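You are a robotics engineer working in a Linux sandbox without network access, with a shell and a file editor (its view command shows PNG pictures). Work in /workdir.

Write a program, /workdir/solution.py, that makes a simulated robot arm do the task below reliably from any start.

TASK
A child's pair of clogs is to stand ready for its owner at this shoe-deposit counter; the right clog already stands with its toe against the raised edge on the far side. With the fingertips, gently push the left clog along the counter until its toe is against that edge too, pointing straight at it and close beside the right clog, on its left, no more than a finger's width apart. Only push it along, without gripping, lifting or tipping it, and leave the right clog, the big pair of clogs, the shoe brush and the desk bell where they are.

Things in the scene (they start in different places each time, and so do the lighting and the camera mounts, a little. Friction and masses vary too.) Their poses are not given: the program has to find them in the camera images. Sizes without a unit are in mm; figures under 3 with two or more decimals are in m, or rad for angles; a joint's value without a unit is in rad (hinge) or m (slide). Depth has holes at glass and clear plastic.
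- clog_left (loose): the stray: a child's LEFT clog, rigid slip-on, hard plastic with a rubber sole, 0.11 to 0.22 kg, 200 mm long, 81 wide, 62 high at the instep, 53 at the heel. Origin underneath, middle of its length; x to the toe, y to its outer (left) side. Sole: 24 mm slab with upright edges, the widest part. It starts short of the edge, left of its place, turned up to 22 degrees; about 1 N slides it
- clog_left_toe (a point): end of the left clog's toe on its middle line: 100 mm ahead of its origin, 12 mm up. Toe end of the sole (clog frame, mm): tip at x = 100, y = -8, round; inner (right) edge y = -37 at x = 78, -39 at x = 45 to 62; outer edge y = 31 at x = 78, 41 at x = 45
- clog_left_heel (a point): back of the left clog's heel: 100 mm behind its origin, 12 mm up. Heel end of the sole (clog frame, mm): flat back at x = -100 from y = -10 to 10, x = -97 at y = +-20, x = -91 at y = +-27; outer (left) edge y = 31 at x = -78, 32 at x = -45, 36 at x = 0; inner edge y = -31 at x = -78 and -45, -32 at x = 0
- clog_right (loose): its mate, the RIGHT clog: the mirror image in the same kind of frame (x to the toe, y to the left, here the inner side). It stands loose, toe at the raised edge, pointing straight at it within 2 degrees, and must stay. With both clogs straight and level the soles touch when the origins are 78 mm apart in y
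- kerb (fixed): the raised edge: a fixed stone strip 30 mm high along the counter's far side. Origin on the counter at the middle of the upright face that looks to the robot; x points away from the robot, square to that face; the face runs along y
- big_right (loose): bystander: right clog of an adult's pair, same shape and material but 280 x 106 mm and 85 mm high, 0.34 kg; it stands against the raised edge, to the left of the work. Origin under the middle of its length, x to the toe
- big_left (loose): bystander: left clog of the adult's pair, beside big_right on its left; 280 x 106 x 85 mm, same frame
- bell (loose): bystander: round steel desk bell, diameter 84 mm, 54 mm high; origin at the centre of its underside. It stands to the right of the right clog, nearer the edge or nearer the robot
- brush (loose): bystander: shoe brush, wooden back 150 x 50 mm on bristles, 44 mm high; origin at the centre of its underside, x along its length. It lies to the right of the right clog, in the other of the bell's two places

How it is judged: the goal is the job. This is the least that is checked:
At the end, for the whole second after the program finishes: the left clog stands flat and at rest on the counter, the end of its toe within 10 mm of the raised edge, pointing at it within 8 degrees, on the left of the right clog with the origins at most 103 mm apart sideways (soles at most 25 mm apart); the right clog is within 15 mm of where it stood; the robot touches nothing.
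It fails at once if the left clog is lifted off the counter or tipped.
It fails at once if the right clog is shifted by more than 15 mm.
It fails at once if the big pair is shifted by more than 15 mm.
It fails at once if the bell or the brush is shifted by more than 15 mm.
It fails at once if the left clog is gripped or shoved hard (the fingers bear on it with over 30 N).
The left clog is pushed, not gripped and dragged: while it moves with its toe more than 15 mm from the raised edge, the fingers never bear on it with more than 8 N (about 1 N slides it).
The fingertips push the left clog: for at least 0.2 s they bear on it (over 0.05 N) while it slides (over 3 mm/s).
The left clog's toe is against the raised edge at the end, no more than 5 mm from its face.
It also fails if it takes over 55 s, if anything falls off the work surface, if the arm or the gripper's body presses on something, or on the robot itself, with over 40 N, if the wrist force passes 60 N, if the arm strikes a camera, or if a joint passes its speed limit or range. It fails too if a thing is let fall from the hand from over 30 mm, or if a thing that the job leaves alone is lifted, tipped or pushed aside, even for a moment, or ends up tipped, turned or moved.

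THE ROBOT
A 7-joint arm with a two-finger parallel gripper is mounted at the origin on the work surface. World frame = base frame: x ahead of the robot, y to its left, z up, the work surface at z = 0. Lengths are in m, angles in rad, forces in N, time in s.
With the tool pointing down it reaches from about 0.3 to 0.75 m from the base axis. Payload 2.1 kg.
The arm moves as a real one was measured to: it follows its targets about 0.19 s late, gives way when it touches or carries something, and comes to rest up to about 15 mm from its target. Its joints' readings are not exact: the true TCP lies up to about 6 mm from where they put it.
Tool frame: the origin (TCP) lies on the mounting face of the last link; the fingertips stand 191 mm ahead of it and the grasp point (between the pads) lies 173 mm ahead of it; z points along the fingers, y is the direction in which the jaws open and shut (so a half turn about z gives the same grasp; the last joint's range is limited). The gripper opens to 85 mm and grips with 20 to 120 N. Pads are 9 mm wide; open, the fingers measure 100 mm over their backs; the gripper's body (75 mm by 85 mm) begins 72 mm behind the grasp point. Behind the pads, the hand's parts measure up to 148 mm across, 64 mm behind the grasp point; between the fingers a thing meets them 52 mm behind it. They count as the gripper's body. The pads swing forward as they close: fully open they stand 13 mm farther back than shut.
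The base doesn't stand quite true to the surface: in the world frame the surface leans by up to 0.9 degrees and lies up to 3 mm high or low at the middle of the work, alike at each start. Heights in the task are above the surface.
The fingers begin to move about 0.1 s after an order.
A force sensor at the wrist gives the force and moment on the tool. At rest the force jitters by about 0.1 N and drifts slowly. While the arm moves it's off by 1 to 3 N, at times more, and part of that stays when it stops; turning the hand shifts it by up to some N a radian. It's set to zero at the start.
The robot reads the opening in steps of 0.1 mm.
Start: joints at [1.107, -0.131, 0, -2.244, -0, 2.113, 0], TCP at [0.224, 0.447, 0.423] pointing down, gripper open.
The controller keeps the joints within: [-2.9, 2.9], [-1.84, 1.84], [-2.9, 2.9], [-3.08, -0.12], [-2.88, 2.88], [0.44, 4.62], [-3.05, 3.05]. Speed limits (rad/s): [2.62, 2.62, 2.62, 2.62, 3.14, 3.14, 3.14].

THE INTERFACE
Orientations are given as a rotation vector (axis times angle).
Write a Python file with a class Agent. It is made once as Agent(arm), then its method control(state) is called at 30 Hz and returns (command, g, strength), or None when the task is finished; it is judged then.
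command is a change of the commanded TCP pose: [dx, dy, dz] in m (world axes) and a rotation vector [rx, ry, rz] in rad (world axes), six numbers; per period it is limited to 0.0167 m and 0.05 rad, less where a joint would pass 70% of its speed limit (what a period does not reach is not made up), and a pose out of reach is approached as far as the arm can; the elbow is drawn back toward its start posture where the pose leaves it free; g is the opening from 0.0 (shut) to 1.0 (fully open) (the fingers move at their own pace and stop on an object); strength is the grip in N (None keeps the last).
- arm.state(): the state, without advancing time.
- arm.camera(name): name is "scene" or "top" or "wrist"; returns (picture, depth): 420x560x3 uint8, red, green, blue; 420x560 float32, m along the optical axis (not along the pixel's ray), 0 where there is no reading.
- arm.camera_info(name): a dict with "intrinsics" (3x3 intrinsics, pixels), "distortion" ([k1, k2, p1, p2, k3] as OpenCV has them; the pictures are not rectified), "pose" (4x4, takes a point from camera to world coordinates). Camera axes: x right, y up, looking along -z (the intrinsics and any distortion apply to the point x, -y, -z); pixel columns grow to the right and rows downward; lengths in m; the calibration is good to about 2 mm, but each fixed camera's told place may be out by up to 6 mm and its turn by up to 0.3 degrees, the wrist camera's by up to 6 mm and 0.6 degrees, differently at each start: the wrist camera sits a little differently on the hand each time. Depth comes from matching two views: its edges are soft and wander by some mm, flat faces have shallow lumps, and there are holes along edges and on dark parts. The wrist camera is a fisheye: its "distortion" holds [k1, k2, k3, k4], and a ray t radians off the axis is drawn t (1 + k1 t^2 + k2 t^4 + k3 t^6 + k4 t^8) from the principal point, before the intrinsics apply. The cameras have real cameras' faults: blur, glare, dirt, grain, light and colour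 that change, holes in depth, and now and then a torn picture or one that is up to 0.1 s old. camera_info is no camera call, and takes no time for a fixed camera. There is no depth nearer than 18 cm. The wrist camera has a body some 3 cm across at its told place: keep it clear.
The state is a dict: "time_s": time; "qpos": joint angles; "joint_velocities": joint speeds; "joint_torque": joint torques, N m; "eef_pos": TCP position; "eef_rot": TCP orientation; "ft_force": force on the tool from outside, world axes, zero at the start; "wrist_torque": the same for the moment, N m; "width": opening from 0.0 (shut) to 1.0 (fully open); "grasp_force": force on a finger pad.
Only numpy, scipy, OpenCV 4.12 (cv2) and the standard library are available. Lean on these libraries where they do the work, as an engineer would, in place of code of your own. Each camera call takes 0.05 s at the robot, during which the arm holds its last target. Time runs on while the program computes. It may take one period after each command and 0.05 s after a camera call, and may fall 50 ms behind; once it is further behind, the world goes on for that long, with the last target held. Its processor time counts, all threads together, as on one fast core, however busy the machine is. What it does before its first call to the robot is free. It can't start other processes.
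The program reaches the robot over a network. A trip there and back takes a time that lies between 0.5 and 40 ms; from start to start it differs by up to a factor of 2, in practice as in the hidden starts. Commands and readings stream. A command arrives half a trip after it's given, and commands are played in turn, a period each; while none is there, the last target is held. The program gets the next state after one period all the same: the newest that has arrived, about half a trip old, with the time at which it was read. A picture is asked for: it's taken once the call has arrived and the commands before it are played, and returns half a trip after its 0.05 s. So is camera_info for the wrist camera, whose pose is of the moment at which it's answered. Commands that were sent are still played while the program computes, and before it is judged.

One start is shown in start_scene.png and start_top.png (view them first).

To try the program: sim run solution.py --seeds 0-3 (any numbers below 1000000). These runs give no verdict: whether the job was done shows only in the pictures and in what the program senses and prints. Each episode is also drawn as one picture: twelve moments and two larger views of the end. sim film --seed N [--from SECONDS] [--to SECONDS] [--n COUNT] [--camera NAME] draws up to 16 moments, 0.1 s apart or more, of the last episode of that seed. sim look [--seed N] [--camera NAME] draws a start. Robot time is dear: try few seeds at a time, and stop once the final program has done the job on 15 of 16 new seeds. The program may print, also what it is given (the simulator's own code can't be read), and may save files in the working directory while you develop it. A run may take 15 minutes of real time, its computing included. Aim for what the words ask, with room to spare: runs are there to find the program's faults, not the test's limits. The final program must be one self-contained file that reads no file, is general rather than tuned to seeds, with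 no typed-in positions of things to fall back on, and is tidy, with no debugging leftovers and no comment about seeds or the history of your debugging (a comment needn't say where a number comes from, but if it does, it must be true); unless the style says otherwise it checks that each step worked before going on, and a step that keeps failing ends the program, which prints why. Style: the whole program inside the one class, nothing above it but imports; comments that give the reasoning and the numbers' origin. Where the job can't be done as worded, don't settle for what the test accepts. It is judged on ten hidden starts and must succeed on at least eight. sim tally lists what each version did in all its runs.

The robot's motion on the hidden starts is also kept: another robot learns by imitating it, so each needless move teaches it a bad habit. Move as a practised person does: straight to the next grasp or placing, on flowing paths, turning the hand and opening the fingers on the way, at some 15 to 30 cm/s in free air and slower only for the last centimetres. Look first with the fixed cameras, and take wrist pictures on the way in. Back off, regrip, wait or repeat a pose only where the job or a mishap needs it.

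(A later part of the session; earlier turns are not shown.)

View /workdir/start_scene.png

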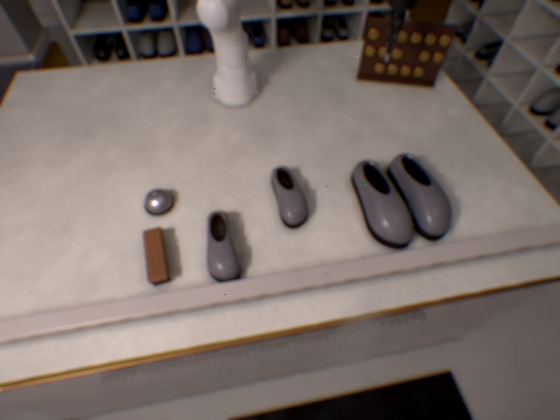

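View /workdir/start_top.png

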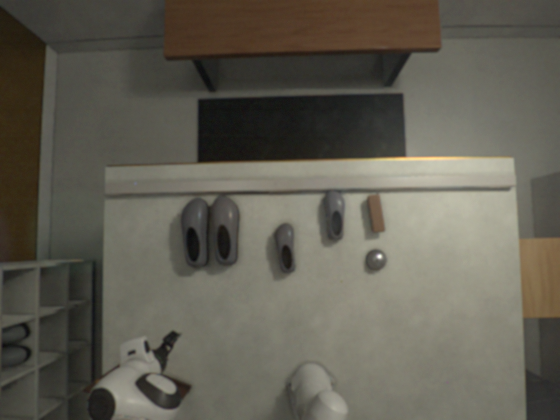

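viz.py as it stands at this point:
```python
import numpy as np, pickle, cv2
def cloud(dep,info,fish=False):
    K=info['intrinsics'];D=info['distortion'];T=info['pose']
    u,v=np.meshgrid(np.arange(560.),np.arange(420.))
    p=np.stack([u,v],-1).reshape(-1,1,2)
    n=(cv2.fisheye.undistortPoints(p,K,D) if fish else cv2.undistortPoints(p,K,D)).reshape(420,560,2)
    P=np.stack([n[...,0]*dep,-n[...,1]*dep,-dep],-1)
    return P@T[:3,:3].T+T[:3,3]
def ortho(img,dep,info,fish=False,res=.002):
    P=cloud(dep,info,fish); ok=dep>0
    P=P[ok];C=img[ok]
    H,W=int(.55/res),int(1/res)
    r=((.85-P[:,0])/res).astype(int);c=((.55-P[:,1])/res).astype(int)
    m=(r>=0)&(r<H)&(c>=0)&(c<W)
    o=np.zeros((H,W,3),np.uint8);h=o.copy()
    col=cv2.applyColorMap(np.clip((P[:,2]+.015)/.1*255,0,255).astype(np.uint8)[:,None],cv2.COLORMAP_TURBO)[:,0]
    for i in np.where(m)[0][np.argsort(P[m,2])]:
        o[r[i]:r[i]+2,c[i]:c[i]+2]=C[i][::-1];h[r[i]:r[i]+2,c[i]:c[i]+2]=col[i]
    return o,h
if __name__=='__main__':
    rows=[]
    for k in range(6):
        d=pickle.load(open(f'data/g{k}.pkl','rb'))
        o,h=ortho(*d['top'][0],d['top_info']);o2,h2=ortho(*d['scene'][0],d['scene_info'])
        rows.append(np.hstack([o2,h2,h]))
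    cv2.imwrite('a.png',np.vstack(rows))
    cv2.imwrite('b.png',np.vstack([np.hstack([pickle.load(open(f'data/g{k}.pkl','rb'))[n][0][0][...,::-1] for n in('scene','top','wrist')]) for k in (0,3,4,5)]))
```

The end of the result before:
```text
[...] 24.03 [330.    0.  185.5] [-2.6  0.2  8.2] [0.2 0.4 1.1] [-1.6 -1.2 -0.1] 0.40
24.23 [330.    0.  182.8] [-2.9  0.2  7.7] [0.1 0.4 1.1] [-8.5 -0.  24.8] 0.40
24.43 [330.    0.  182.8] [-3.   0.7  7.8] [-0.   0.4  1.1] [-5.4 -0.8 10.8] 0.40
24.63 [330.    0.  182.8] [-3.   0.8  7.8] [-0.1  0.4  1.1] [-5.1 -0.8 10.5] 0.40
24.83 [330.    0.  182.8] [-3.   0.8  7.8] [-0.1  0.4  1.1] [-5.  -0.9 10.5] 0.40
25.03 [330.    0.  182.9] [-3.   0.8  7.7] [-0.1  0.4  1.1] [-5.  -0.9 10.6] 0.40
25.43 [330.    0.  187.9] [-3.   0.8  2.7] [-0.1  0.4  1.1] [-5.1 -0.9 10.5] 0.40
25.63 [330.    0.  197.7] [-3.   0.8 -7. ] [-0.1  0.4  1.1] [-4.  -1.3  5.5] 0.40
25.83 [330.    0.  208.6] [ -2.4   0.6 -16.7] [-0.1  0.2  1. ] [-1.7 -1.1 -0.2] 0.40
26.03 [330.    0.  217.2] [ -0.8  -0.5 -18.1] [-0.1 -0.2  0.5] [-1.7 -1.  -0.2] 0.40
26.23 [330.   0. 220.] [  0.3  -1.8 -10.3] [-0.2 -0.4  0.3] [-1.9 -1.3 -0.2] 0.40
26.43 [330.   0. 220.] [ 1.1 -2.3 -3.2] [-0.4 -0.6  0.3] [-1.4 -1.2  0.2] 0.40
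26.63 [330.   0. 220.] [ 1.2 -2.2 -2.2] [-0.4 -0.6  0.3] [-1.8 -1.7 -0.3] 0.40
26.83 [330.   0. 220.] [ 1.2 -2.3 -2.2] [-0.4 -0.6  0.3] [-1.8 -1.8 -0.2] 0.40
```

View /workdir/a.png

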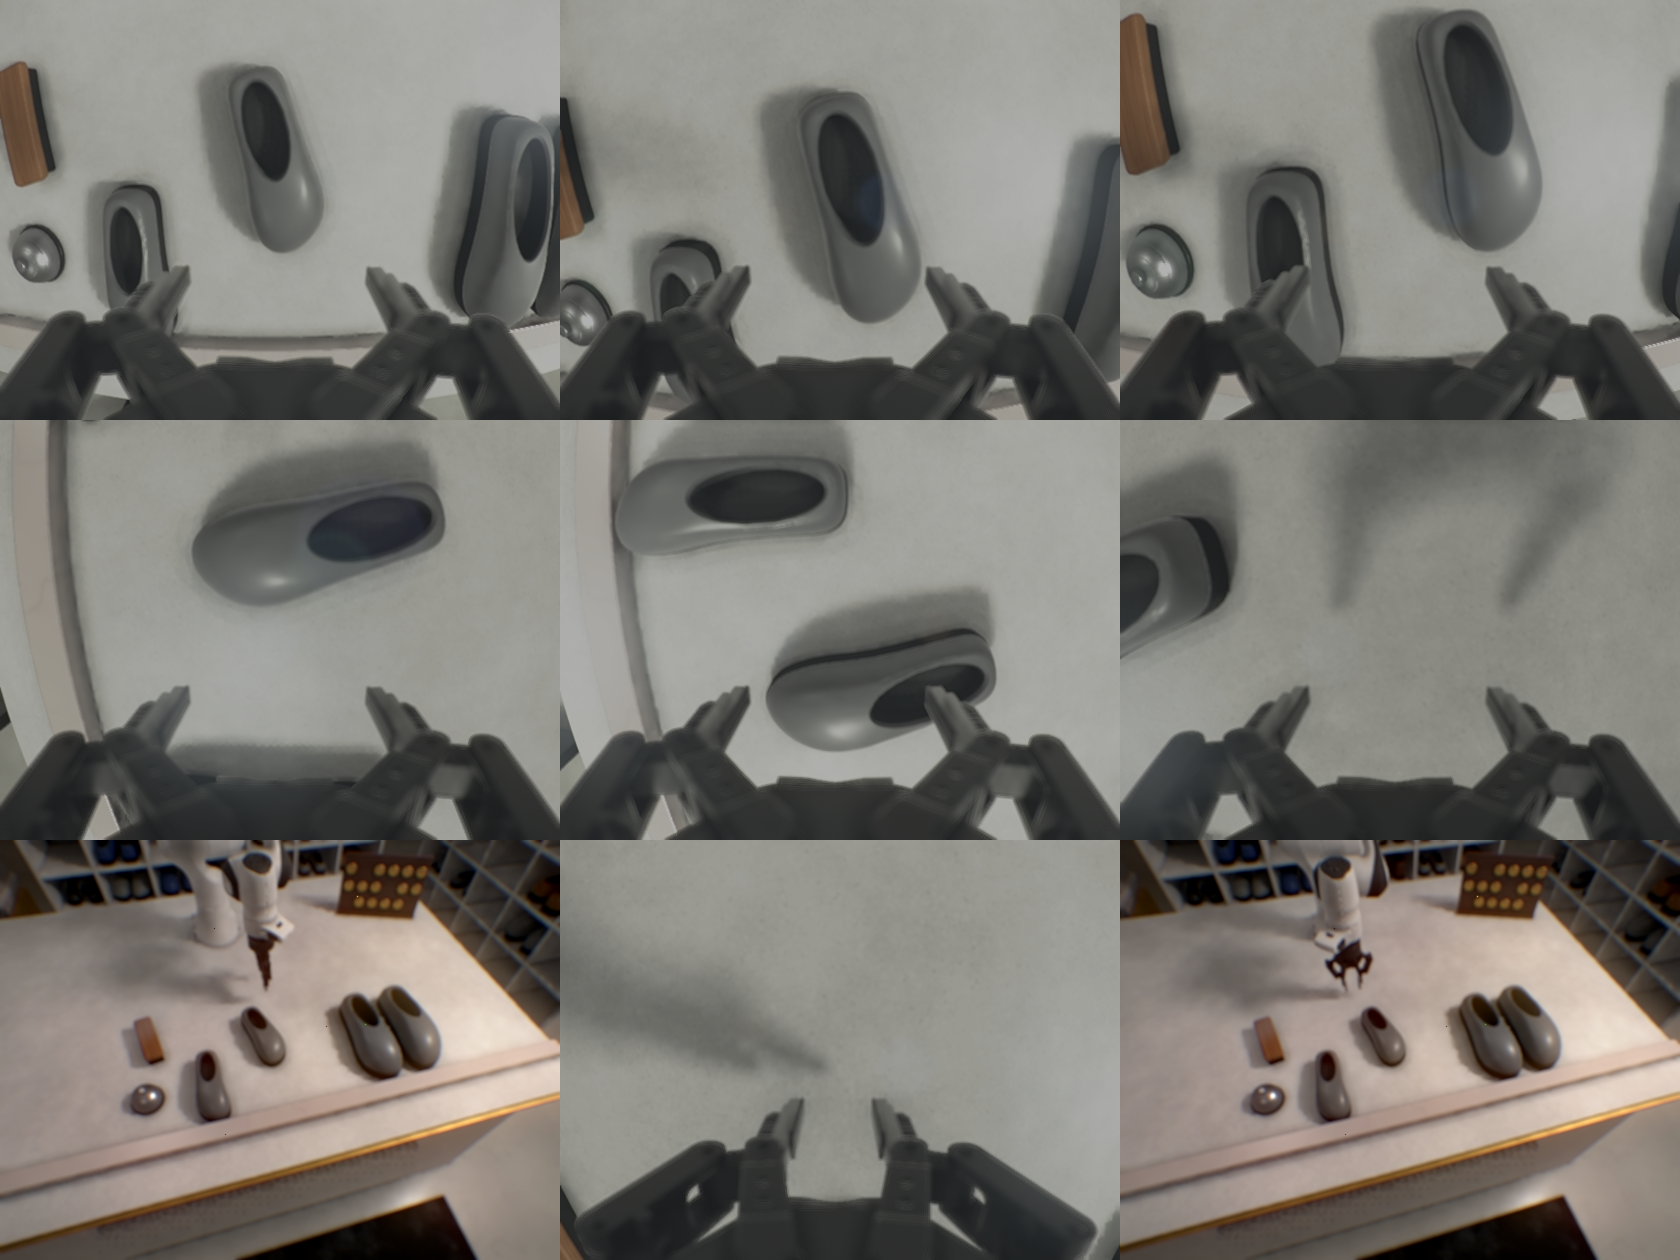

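```bash
cd /workdir; cat > v3.py <<'E'
import pickle,numpy as np,cv2
from viz import cloud
from scipy.interpolate import griddata
log,pics=pickle.load(open('data/probe0.pkl','rb'))
ims=[]
for i in (0,1,2,4,6,8,10,16):
    n,im,dep,info,st=pics[i]
    P=cloud(dep,info,n=='wrist');P=P[(dep>0.15)]
    P=P[(P[:,2]<.1)&(P[:,0]>.38)&(P[:,0]<.8)&(P[:,1]<.2)&(P[:,1]>-.2)]
    X,Y=np.meshgrid(np.arange(.8,.38,-.001),np.arange(.2,-.2,-.001),indexing='ij')
    Z=griddata(P[:,:2],P[:,2],(X,Y),'nearest')
    ims.append(cv2.applyColorMap(np.clip((Z+.01)/.08*255,0,255).astype(np.uint8),cv2.COLORMAP_TURBO))
cv2.imwrite('a.png',np.vstack([np.hstack(ims[:4]),np.hstack(ims[4:])]))
n,im,dep,info,st=pics[16]
a=cv2.resize(im[60:300,60:300,::-1],None,fx=3,fy=3,interpolation=cv2.INTER_CUBIC)
Z=cloud(dep,info)[...,2];b=cv2.applyColorMap(np.clip((Z+.01)/.12*255,0,255).astype(np.uint8),cv2.COLORMAP_TURBO);b[dep==0]=0
cv2.imwrite('b.png',np.hstack([a,cv2.resize(b[60:300,60:300],None,fx=3,fy=3,interpolation=0)]))
E
python3 v3.py
```

View /workdir/a.png

View /workdir/b.png

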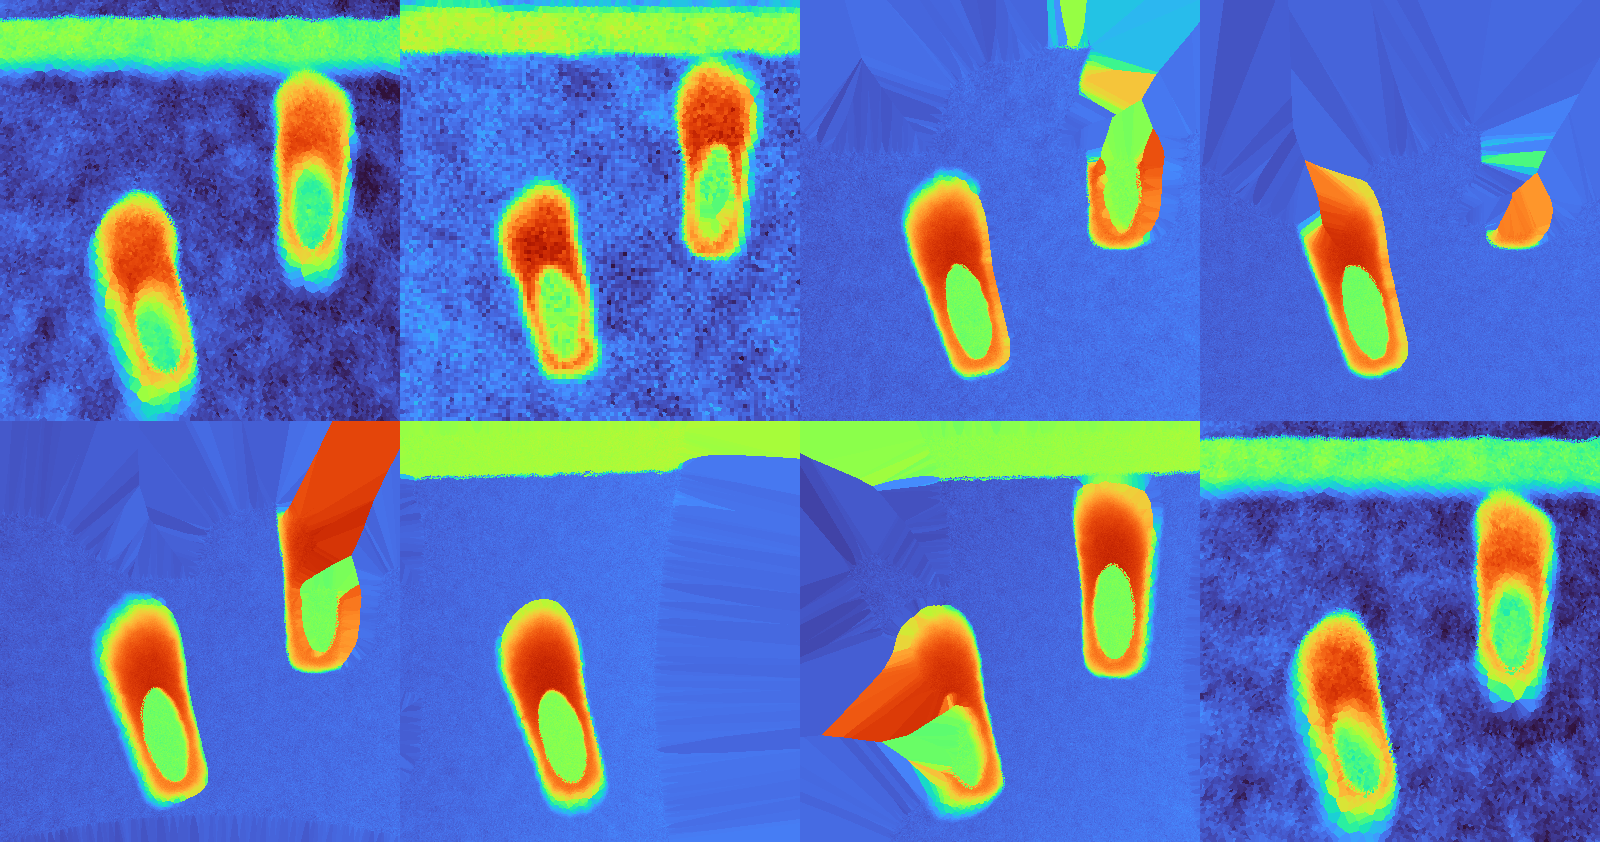

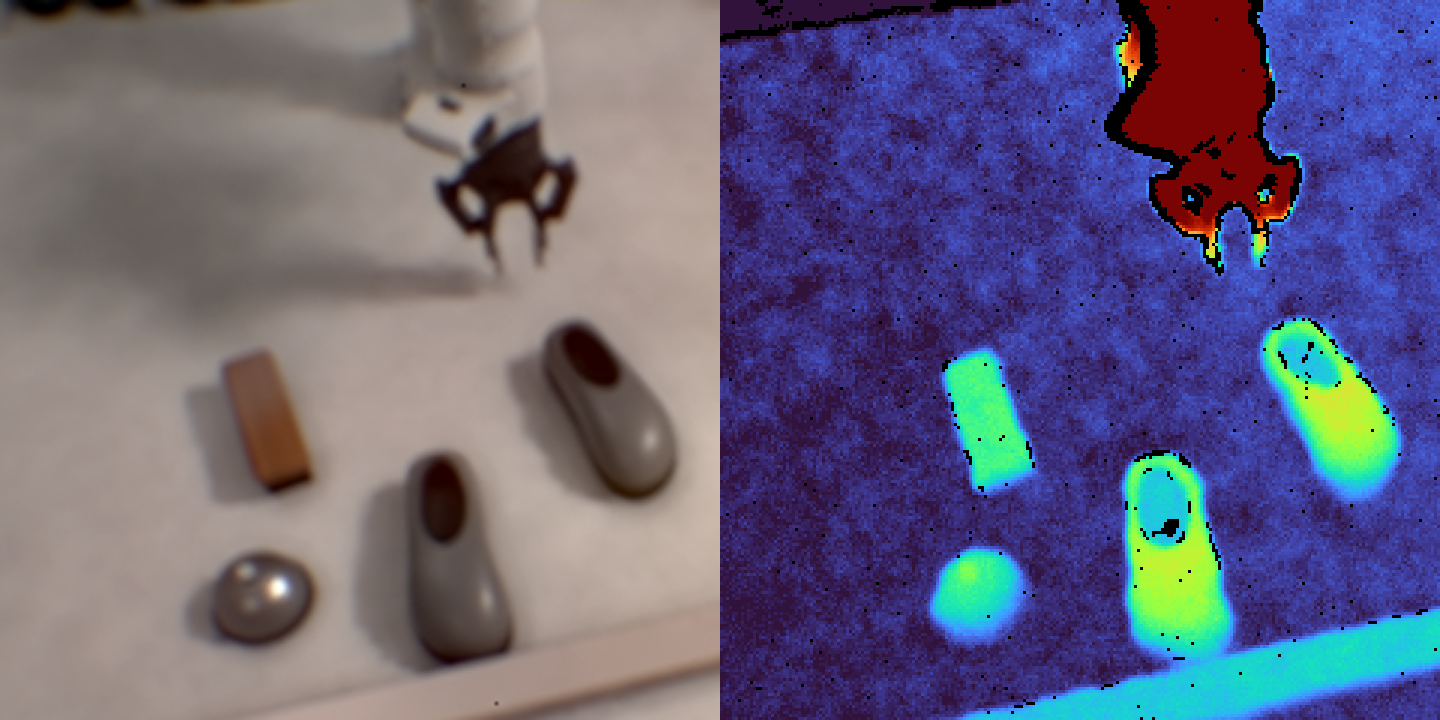

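```bash
cd /workdir; cat > model.py <<'E'
import pickle,numpy as np,cv2
from viz import cloud
from scipy.interpolate import PchipInterpolator as PC
from scipy.optimize import least_squares
np.set_printoptions(precision=2,suppress=True,linewidth=200)
log,pics=pickle.load(open('data/probe0.pkl','rb'))
XS=np.array([-100,-97,-91,-78,-45,0,45,62,78,90,97,100.])
def H(x,y,q):
    out=np.array([10,20,27,31,32,36,41,q[0],31,q[1],q[2],-7]);inn=np.array([-10,-20,-27,-31,-31,-32,-39,-39,-37,q[3],q[4],-9])
    xc=np.clip(x,-100,100)
    o,i=np.interp(xc,XS,out),np.interp(xc,XS,inn);h=np.interp(xc,XS,q[5:17]);p=np.interp(xc,[-80,60],q[17:19])
    u=np.clip(abs(2*y-o-i)/(o-i),0,1)
    z=24+(h-24)*(1-u**p+1e-9)**(1/p)
    e=np.hypot((x-q[19])/q[20],y/q[21])
    z=z+(q[22]-z)*np.clip((1-e)*q[21]/3+.5,0,1)
    d=np.minimum(np.minimum(o-y,y-i),100-abs(x))
    return z*np.clip(d/3+.5,0,1)
sets=[]
for i in (2,3,8,9):
    n,im,dep,info,st=pics[i]
    P=cloud(dep,info,True)[dep>.2]*1e3
    P=P[(P[:,0]>400)&(P[:,0]<660)&(P[:,1]<130)&(P[:,1]>-40)&(P[:,2]<80)]
    t=P[P[:,2]<8];A=np.c_[t[:,:2],np.ones(len(t))];c=np.linalg.lstsq(A,t[:,2],rcond=None)[0]
    P[:,2]-=P[:,:2]@c[:2]+c[2];sets.append(P[::2]);print(c*[57,57,1])
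def loc(P,p):
    c,s=np.cos(p[2]),np.sin(p[2]);d=P[:,:2]-p[:2];return c*d[:,0]+s*d[:,1],-s*d[:,0]+c*d[:,1]
def res(v):
    return np.concatenate([H(*loc(P,v[23+3*k:26+3*k]),v)-P[:,2] for k,P in enumerate(sets)]+[(v[:23]-v0[:23])*.5])
v0=np.r_[39,19,6,-29,-19,30,42,50,53,56,62,59,55,49,41,33,26,3,2.5,-38,48,21,28,[523,42,.25]*4]
v=least_squares(res,v0,loss='soft_l1',f_scale=1,x_scale='jac',max_nfev=60).x
print(v[:5],v[5:17],v[17:23]);print(v[23:].reshape(-1,3)*[1,1,57.3])
ims=[]
from scipy.interpolate import griddata
X,Y=np.meshgrid(np.arange(115,-115,-.33),np.arange(55,-55,-.33),indexing='ij')
cm=lambda Z:cv2.applyColorMap(np.clip(Z*255,0,255).astype(np.uint8),cv2.COLORMAP_TURBO)
for k in (0,2):
    Z=griddata(np.c_[loc(sets[k],v[23+3*k:26+3*k])],sets[k][:,2],(X,Y),'nearest');ims+=[cm(Z/70),cm((Z-H(X,Y,v))/20+.5)]
cv2.imwrite('a.png',np.hstack(ims+[cm(H(X,Y,v)/70)]))
E
python3 model.py
```

View /workdir/a.png

```text
[-0.01 -0.44  0.23]
[ 0.   -0.42  0.1 ]
[-0.1  -0.56  2.29]
[-0.11 -0.53  2.3 ]
[ 37.39  17.77  17.6  -30.73 -35.7 ] [37.51 22.36 47.17 50.66 54.98 62.57 61.18 57.53 51.13 42.72 34.39 32.98] [  3.41   2.39 -33.13  47.69  20.78  26.04]
[[520.9   41.21  15.06]
 [520.61  41.21  15.28]
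 [516.92  46.56  14.81]
 [516.88  46.51  14.77]]
```

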